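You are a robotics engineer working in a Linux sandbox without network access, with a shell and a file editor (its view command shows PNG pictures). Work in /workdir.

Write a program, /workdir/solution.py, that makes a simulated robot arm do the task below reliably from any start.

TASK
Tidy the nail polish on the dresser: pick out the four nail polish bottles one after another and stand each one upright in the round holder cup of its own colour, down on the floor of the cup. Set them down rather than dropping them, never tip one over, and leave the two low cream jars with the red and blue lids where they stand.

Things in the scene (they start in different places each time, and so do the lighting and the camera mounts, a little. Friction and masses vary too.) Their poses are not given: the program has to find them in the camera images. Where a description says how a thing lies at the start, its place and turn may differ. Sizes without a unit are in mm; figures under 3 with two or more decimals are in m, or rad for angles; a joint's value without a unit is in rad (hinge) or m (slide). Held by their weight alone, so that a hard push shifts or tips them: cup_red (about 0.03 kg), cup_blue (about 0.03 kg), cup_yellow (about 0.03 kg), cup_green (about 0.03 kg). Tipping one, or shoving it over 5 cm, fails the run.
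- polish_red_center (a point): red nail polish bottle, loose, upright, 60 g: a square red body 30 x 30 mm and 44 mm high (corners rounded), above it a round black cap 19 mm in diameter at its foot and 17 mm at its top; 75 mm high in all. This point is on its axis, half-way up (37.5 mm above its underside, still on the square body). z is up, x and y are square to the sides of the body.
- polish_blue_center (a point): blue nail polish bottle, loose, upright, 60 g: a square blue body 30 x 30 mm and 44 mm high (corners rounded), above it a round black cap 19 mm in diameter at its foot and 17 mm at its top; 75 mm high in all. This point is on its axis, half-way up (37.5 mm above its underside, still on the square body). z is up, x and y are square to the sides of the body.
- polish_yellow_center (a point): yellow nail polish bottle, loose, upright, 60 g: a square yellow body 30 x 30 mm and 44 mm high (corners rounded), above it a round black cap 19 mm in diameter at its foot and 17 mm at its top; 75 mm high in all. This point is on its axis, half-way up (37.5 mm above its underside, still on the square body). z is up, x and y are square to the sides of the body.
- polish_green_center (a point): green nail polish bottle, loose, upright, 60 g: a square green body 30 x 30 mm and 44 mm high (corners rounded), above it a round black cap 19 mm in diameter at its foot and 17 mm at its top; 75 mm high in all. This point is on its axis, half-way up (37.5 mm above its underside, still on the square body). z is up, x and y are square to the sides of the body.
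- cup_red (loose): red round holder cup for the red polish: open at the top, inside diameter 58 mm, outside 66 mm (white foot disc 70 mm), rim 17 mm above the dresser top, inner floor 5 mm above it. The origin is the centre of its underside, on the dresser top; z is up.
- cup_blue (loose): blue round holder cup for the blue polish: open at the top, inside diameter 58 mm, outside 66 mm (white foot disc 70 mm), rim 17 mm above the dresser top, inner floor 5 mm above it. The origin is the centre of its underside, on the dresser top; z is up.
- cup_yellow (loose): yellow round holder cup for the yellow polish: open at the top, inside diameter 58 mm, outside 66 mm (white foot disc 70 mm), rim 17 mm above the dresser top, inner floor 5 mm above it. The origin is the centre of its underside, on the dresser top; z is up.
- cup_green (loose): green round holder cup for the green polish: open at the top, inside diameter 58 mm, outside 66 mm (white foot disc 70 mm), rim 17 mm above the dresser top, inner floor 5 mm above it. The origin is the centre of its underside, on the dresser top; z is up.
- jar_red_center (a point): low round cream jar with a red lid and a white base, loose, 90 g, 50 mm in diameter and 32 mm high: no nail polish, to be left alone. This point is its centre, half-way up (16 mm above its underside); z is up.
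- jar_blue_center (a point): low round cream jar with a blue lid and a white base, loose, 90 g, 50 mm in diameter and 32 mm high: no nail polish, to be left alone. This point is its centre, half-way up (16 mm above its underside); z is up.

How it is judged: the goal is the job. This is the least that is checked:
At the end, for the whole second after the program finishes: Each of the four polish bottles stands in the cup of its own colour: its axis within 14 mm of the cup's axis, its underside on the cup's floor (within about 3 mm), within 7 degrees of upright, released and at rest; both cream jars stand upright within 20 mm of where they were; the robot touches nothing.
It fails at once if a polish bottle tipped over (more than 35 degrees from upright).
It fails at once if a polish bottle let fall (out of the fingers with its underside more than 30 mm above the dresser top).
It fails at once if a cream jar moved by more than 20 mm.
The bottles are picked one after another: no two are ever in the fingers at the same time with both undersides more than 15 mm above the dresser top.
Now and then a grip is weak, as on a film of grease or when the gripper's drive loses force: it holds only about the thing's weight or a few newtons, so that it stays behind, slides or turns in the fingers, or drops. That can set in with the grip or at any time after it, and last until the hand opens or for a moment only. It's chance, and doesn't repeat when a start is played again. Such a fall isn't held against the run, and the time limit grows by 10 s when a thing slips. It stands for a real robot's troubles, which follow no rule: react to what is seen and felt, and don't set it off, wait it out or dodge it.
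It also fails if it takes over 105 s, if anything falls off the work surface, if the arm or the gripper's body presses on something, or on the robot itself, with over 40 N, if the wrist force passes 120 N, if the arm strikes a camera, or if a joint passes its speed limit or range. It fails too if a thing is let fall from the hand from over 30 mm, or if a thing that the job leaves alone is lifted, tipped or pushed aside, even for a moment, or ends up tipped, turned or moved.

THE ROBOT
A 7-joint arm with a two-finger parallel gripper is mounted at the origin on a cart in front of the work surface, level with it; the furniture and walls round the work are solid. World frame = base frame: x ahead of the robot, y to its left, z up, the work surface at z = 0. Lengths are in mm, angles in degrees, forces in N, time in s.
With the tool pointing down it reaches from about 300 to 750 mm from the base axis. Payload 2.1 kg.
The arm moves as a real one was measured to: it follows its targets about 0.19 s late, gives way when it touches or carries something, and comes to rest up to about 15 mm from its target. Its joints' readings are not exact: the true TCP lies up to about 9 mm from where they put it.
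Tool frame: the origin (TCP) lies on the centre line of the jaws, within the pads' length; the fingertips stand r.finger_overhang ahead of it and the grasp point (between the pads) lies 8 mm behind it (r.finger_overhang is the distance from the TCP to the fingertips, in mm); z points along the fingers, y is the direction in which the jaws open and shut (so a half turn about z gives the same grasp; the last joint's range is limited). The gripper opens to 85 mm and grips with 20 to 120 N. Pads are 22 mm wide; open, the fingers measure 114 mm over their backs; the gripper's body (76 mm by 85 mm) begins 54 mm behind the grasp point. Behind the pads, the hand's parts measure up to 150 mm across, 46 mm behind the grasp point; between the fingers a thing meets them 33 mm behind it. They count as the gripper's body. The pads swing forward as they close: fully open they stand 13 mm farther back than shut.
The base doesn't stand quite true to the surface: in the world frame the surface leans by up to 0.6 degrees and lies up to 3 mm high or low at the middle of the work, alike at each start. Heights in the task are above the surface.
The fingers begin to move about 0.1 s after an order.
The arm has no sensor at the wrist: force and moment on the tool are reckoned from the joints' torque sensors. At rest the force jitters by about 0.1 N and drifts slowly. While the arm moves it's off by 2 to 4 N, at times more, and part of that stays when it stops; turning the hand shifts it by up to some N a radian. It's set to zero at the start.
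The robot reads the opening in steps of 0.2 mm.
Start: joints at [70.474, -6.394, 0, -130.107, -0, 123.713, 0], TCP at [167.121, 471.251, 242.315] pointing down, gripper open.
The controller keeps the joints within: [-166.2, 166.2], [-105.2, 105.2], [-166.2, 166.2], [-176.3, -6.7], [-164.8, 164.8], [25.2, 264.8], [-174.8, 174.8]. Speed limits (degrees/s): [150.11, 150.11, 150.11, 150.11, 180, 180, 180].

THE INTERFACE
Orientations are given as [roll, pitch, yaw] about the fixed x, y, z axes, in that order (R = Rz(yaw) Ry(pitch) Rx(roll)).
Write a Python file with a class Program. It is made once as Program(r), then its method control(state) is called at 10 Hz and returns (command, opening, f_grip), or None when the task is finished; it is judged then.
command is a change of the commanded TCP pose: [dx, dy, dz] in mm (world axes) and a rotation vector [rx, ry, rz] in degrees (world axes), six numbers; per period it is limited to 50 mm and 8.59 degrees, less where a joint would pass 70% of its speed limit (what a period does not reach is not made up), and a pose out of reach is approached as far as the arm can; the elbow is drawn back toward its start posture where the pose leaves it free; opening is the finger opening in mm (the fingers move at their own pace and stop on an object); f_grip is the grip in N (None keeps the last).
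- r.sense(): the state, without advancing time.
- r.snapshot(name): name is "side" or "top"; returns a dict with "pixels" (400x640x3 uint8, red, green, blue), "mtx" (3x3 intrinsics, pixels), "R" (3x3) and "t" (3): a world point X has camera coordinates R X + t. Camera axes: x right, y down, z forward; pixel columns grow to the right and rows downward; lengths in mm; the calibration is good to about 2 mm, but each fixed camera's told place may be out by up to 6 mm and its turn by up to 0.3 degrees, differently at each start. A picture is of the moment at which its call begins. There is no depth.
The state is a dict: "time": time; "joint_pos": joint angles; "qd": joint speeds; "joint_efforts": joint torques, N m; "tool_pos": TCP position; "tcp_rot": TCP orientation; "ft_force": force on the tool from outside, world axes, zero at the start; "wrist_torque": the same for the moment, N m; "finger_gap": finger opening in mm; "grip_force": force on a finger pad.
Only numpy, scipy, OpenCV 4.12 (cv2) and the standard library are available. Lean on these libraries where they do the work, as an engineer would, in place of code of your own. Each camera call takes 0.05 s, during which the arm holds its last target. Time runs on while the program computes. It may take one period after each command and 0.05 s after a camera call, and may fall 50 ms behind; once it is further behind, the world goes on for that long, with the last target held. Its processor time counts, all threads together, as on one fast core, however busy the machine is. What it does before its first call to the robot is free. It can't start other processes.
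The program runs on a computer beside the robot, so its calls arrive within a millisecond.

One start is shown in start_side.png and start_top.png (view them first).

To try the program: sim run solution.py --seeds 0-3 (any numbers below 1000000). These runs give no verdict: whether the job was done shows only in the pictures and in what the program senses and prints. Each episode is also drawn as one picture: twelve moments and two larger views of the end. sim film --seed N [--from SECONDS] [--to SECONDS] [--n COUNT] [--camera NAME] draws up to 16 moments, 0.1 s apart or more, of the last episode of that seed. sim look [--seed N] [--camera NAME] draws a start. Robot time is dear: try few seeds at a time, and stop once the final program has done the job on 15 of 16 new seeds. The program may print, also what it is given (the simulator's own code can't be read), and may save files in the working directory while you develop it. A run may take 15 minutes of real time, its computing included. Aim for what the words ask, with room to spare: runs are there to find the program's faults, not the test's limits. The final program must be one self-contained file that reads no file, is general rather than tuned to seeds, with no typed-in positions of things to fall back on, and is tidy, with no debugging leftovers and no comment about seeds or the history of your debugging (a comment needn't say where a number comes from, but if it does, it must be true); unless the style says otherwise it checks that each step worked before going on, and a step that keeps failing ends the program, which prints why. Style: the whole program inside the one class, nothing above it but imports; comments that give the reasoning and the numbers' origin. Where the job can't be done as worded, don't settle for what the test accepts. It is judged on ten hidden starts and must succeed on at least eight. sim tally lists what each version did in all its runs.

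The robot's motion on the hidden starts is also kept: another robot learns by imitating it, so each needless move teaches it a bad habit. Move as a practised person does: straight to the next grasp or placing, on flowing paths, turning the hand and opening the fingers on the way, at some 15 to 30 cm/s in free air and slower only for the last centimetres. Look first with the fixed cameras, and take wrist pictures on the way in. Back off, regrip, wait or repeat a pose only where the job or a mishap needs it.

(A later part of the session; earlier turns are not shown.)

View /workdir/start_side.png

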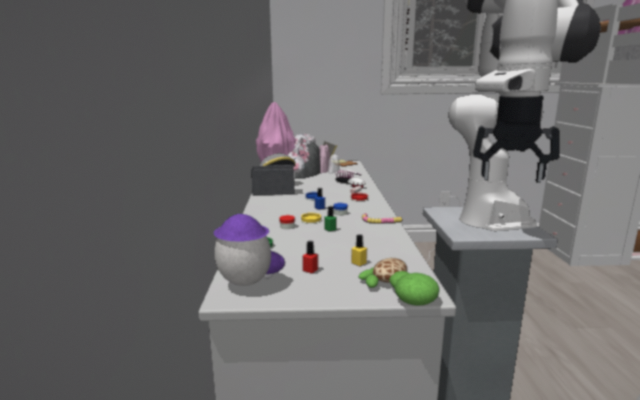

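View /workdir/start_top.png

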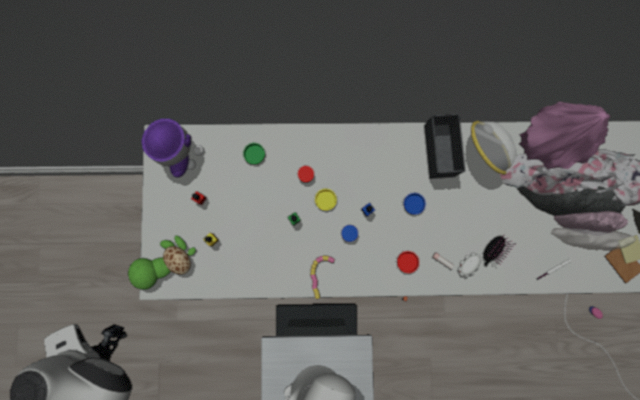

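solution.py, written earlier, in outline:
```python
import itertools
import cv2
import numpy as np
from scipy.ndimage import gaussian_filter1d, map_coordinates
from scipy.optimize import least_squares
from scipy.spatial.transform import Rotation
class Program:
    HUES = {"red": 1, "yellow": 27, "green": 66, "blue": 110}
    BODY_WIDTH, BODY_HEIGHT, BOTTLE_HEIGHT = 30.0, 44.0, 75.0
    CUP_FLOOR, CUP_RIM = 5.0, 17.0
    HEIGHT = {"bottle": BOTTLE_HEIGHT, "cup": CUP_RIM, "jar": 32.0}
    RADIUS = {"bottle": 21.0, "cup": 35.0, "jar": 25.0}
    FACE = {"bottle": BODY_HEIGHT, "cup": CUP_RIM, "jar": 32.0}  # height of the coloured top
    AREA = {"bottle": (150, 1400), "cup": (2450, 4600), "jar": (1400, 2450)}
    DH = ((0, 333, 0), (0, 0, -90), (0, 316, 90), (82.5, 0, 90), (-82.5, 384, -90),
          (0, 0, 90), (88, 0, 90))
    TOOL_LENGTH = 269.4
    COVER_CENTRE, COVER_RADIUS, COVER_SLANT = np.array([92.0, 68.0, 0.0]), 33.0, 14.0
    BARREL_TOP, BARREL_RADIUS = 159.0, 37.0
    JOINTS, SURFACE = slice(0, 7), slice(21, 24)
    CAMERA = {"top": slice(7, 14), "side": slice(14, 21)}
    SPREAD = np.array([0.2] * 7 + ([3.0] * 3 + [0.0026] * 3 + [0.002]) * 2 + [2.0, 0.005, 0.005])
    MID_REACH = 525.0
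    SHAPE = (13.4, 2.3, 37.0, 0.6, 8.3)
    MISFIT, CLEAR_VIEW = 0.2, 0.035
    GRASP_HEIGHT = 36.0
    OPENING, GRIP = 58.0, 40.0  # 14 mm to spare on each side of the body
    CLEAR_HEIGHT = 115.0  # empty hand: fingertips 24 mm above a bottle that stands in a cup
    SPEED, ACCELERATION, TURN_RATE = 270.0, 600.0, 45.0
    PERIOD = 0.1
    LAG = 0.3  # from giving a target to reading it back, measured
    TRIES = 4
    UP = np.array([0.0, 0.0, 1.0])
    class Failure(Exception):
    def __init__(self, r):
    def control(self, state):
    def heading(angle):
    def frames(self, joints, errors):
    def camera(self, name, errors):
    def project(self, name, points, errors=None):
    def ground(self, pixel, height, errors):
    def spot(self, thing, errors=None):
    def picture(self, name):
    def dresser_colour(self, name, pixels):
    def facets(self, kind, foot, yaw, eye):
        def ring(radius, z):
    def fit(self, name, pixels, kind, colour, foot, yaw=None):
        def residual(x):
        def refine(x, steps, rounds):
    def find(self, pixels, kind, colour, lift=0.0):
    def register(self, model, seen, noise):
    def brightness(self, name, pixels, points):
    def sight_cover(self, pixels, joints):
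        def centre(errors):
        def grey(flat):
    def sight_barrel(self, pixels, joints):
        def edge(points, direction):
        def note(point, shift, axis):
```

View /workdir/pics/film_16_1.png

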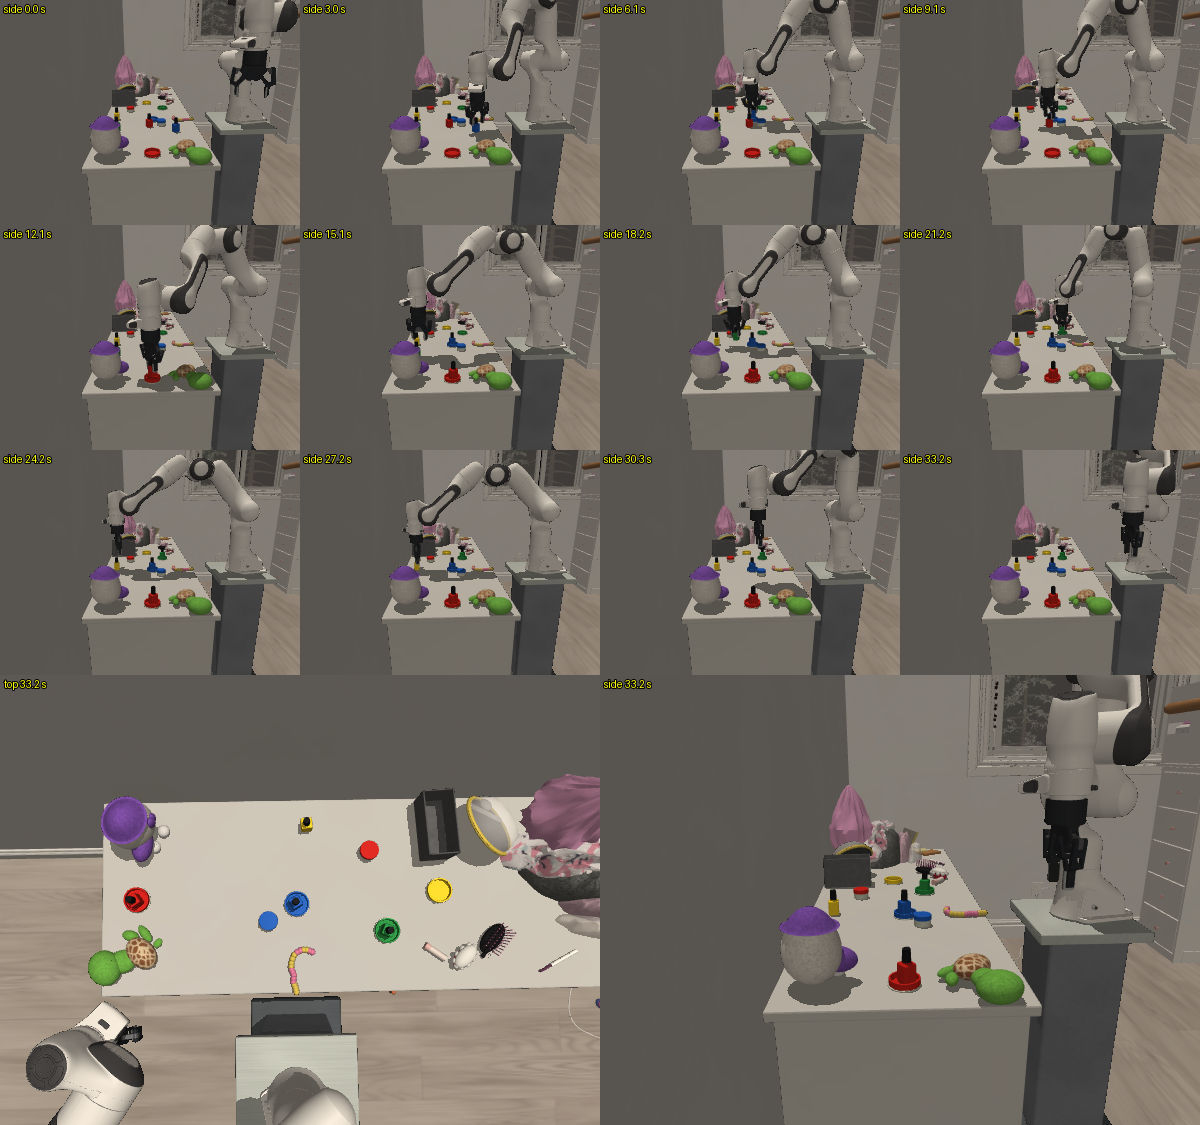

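```bash
cd /workdir; cat > idn.py <<'E'
import pickle,glob,numpy as np
from scipy.interpolate import CubicSpline
from scipy.optimize import minimize
from solution import Program
np.set_printoptions(precision=3,suppress=True,linewidth=200)
p=Program(None);Z=np.zeros(24)
def jac(q):
    T=p.frames(q,Z)[1];J=[]
    for e in np.eye(7):
        U=p.frames(q+e*.01,Z)[1];W=U[:3,:3]@T[:3,:3].T;J.append(np.r_[(U-T)[:3,3]/1000,W[2,1],W[0,2],W[1,0]]/np.radians(.01))
    return np.array(J).T
runs=[]
log,_=pickle.load(open(sorted(glob.glob('d/m*'))[0],'rb'));runs.append(([l[0] for l in log],np.array([l[1][:3] for l in log])))
for f,tm in(('0752',99),('9631',24)):
    L=[l for l in pickle.load(open('d/r%s.pkl'%f,'rb'))['L'] if l[0]['time']<tm];runs.append(([l[0] for l in L],np.array([l[1]+l[0]['tool_pos']-l[3]+l[4] for l in L])+[.1,.3,1.15]))
S=[]
for st,u in runs:
    t=np.array([s['time'] for s in st]);q=CubicSpline(t,[s['joint_pos'] for s in st]);x=CubicSpline(t,[s['tool_pos'] for s in st]);f=np.zeros(7);g=np.zeros(7)
    for k in range(1,len(t)-6):
        T=t[k+1]-.1+.3;J=jac(q(T));qd=np.radians(q(T+.05)-q(T-.05))*10;qdd=np.radians(q(T+.1)+q(T-.1)-2*q(T))*100
        Pn=np.linalg.pinv(J)@J
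        f=np.clip(f+qd*.1/.002,-1,1);g=np.clip(g+Pn@qd*.1/.002,-1,1)
        S.append((J,qd,qdd,f,Pn@qd,Pn@qdd,g,u[k]-x(T)))
J,qd,qdd,f,qd2,qdd2,g,y=[np.array(a) for a in zip(*S)];print(len(y),y.std(0))
def fit(C,qd,qdd,f,pr=0):
    Jv=J[:,:3];v=np.einsum('nij,nj->ni',Jv,qd);a=np.einsum('nij,nj->ni',Jv,qdd);CJ=C@Jv.transpose(0,2,1)
    A=np.concatenate([C*qd[:,None],C*f[:,None],C*qdd[:,None],np.stack([v,a,np.einsum('nij,nj->ni',CJ,v),np.einsum('nij,nj->ni',CJ,a),CJ[:,:,2]],2)],2).reshape(-1,26)*1000
    c=np.linalg.lstsq(A,y.ravel(),rcond=None)[0];r=(A@c-y.ravel()).reshape(-1,3)
    if pr:print(r.std(0),'\n ',c[:7],c[7:14],c[14:21],c[21:])
    return r.std()
def CC(kq,kx,kr):return J[:,:3]@np.linalg.inv(np.diag(kq)+J.transpose(0,2,1)@np.diag([kx]*3+[kr]*3)@J)
kq=np.array([40,30,50,25,35,25,10.])
for C in(J[:,:3],CC(kq,400,15),CC(kq,750,15)):
    fit(C,qd,qdd,f,1);fit(C,qd2,qdd2,g,1)
E
python3 idn.py; cat > ev.py <<'E'
import pickle,sys,numpy as np,cv2
from solution import Program
np.set_printoptions(precision=1,suppress=True,linewidth=220)
def load(tag):
    d=pickle.load(open('d/r%s.pkl'%tag,'rb'));p=Program(None)
    for k in('cameras','white','errors','sightings','pixel_size','wall_x','clutter_distance'):setattr(p,k,d[k])
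    return d,p
if __name__=='__main__':
  for tag in sys.argv[1:]:
    d,p=load(tag);top=[i for i in d['I'] if i[0]=='top'][-1][2]
    A=np.array(p.sightings);print(tag,'wall',p.wall_x,'err',p.errors/p.SPREAD,'\nres',A[:,:-1]@(p.errors/p.SPREAD)-A[:,-1])
    cv2.imwrite('z%s.png'%tag,cv2.resize(np.where((p.clutter_distance<0)[...,None],top//2+np.uint8([100,0,0]),top)[100:310,110:530,::-1],None,fx=4,fy=4,interpolation=2))
E
python3 ev.py 0752 9631
```

View /workdir/z0752.png

```text
728 [5.44 3.92 4.09]
[2.683 1.884 2.733] 
  [ 0.005  0.049 -0.008  0.052 -0.131  0.058 -0.   ] [0.001 0.002 0.    0.002 0.012 0.007 0.   ] [-0.    -0.001  0.001 -0.005  0.006 -0.003  0.   ] [ 0.026 -0.003 -0.076  0.01   0.006]
[2.626 2.012 2.728] 
  [ 0.007  0.047 -0.005  0.05  -0.123  0.051 -0.   ] [ 0.     0.002  0.001  0.003  0.006  0.007 -0.   ] [ 0.    -0.     0.003 -0.004 -0.    -0.002  0.   ] [ 0.029 -0.003 -0.083  0.01   0.006]
[2.084 1.532 2.477] 
  [-15.489  -8.035 -20.472  -5.135 -21.723  -6.637  -0.166] [ 0.209  0.783 -0.019  0.615  2.129  0.532  0.089] [-1.537 -0.771 -1.992 -1.512 -2.065 -1.109 -0.055] [   0.375    0.023 -164.666   -6.526    2.513]
[2.034 1.696 2.511] 
  [-15.591  -8.239 -17.591  -5.338 -21.506  -6.818  -0.576] [ 0.028  0.765 -0.036  0.622  1.502  0.566  0.114] [-1.696 -0.702 -1.495 -1.463 -1.86  -1.016  0.006] [   0.385    0.02  -169.015   -5.264    2.519]
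[2.005 1.544 2.5  ] 
  [-22.669 -11.799 -30.037  -7.219 -35.508  -9.829  -0.344] [ 0.311  1.164 -0.093  1.018  3.744  0.872  0.196] [-2.81  -1.291 -3.559 -2.571 -3.691 -2.003 -0.096] [   0.538    0.041 -425.574  -26.455    4.261]
[1.974 1.703 2.529] 
  [-23.837 -12.16  -24.513  -7.626 -33.942 -10.142  -0.947] [ 0.012  1.139 -0.171  1.031  2.657  0.909  0.229] [-3.293 -1.203 -2.668 -2.51  -2.969 -1.87   0.049] [   0.553    0.037 -436.668  -23.22     4.27 ]
0752 wall 780.5977849738103 err [ 0.4 -1.1  1.  -0.6  0.7  0.9 -0.   0.   0.3 -0.2  0.8 -0.3  1.4  0.   0.8 -0.4 -0.2 -1.4 -0.4 -0.9 -0.1 -1.3  0.7 -2.3] 
res [-0.1  0.  -0.3  3.1 -1.2  2.9  0.2 -0.1  0.3 -0.1  0.5 -0.7  0.2 -0.8 -0.2  0.4 -0.1 -2.1 -1.6 -2.   0.1  0.2  1.1 -1.7 -0.5  0.8  0.4 -1.   0.4  0.2  0.7 -0.9  0.3  0.2  0.7 -0.9  0.9 -0.4  0.1 -0.5 -0.6  0.7 -0.1
 -0.5 -0.9  1.1  0.1 -0.1 -0.7  1.5  0.3  0.1  0.4  0.7  0.3  0.5  0.  -0.8 -0.3  0.9  0.2  0.3 -1.   0.3]
9631 wall 779.5014593194334 err [ 0.3 -1.6  0.9 -0.3  0.4  1.2 -0.   1.6 -1.   0.7 -0.6 -1.   0.2 -0.3  0.5  0.4 -0.5  0.3  0.4 -0.4 -0.3 -0.7 -0.  -1.1] 
res [-0.2 -0.5 -0.2  1.6  0.1  0.8  0.3 -2.5 -0.6 -0.3 -0.9 -1.2 -0.2  0.3 -1.7  0.   0.5  0.8 -0.6  0.3 -0.1 -1.   1.4  0.1 -0.7  0.4  0.4  1.1 -0.6 -0.3  0.7 -0.   1.4 -1.1  0.9  0.1  1.1 -0.1 -0.1 -0.7  0.  -0.6 -0.
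  0.8 -0.4  0.  -0.  -0.1  0.2  1.  -0.8]
```

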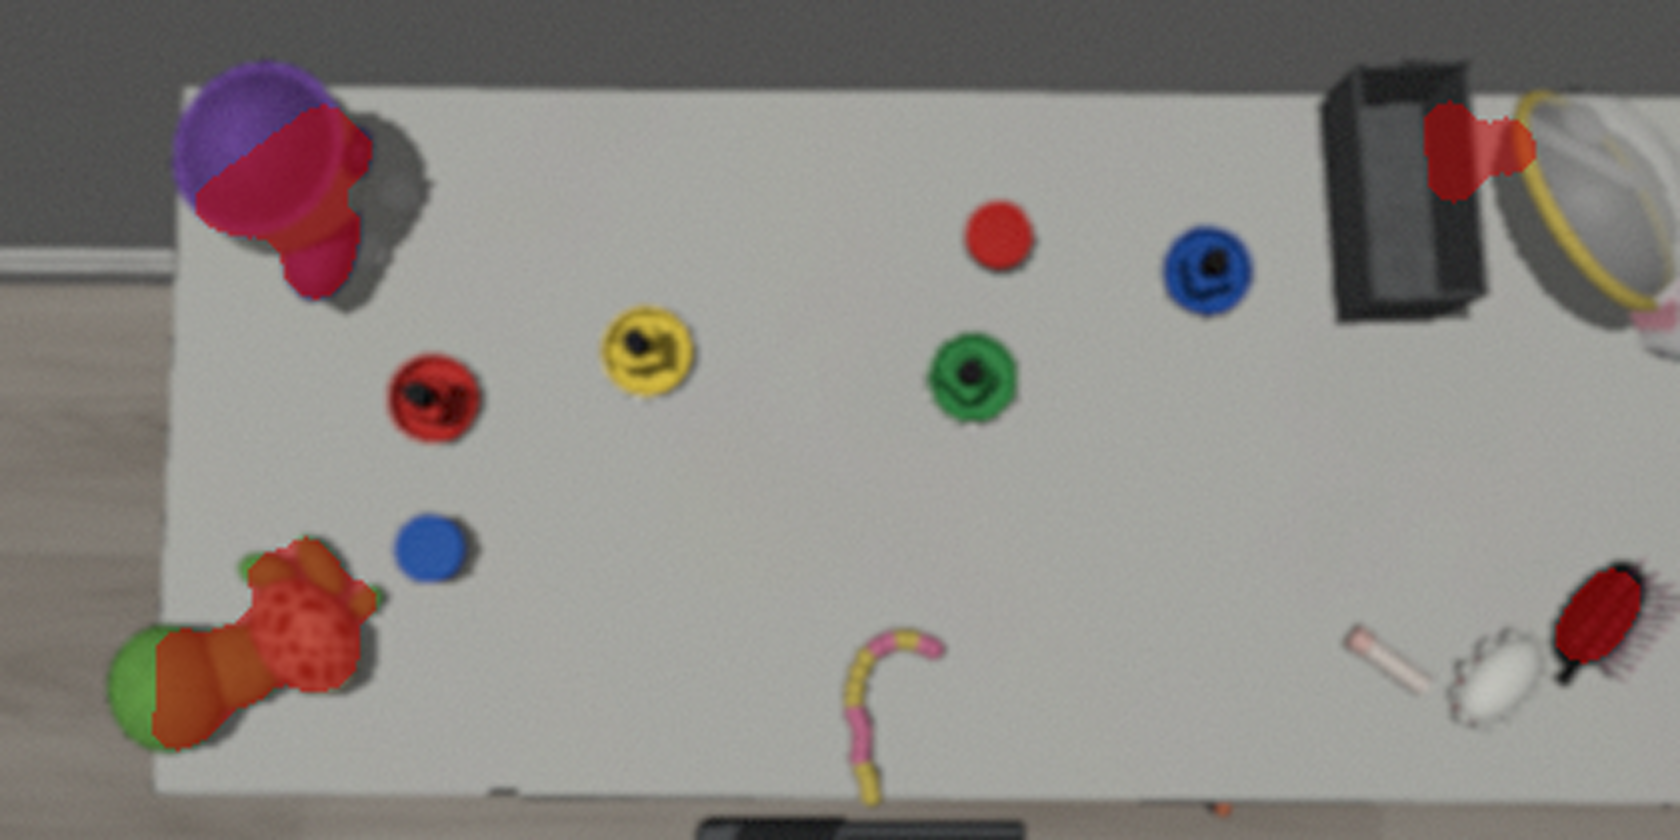

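```bash
cd /workdir; sed -i '/^for C in/,$d' idn.py; cat >> idn.py <<'E'
from scipy.ndimage import gaussian_filter1d as G
def fit2(C,qd,qdd,f,use,lam=3):
    Jv=J[:,:3];v=np.einsum('nij,nj->ni',Jv,qd);a=np.einsum('nij,nj->ni',Jv,qdd);CJ=C@Jv.transpose(0,2,1)
    B=dict(d=(C*qd[:,None],.05),f=(C*f[:,None],.004),m=(C*qdd[:,None],.01),a=(a[...,None],.03),v=(v[...,None],.1),g=(CJ[:,:,2:],.02))
    A=G(np.concatenate([B[k][0]*B[k][1] for k in use],2)*1000,1.2,axis=0);A=A.reshape(-1,A.shape[2]);Y=G(y,1.2,axis=0).ravel()
    c=np.linalg.solve(A.T@A+lam**2*np.eye(A.shape[1]),A.T@Y);print(use,(A@c-Y).reshape(-1,3).std(0));i=0
    for k in use:n=B[k][0].shape[2];print('   ',k,c[i:i+n]*B[k][1]*1000);i+=n
print(G(y,1.2,axis=0).std(0))
for C in(J[:,:3],CC(kq,400,15)*100):
  for use in('dfa','dfmg','dfmvag'):fit2(C,qd2,qdd2,g,use)
fit2(J[:,:3],qd,qdd,f,'dfmg')
E
python3 idn.py
```

```text
728 [5.44 3.92 4.09]
[5.219 3.777 3.701]
dfa [2.754 1.962 3.677]
    d [-27.697  71.158  -1.673  51.814  -4.516 101.202   0.   ]
    f [ 0.608 -2.183 -0.26   4.299  8.679  6.501  0.   ]
    a [0.464]
dfmg [2.893 1.703 3.013]
    d [-27.905  61.564  -2.372  55.702 -12.347 102.39    0.   ]
    f [ 0.584  0.571 -0.078  2.061  7.505  6.267  0.   ]
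    m [  3.454  -2.105   4.036  -5.146 -13.149 -10.238   0.   ]
    g [5.668]
dfmvag [2.893 1.699 3.014]
    d [-56.818  32.712 -31.639  26.815 -37.568  73.748   0.   ]
    f [ 0.575  0.56  -0.071  2.054  7.347  6.253  0.   ]
    m [  7.531   1.907   8.066  -1.13  -10.488  -6.339   0.   ]
    v [28.999]
    a [-4.081]
    g [5.668]
dfa [2.752 2.047 2.311]
    d [-69.299  47.808  14.017   8.418 -43.121   0.452  -2.159]
    f [ 0.305  0.78  -2.461 10.616 10.569  5.577  0.848]
    a [2.204]
dfmg [2.331 1.784 2.278]
    d [-72.25   25.928  12.594  19.997 -33.421   2.332  -1.758]
    f [-0.446  7.714 -2.222  6.591 11.746  5.685  1.863]
    m [  6.606   0.087  12.096  -4.337 -14.303  -2.266   0.89 ]
    g [25.298]
dfmvag [1.907 1.532 2.224]
    d [ 31.418  40.505  70.908  49.75  -91.068  33.05   -2.983]
    f [-0.211  8.04   0.176  6.285 10.309  5.816  1.444]
    m [-19.393  -4.649  -7.671 -12.275 -10.55   -9.915   0.643]
    v [-33.492]
    a [9.467]
    g [25.126]
dfmg [2.942 1.607 3.003]
    d [-22.588  61.437 -14.717  55.697  -7.994 103.593   0.   ]
    f [ 1.06   0.563 -0.092  1.928 11.469  5.74   0.   ]
    m [  3.882  -2.199   1.759  -5.273 -17.135 -10.812   0.   ]
    g [5.556]
```

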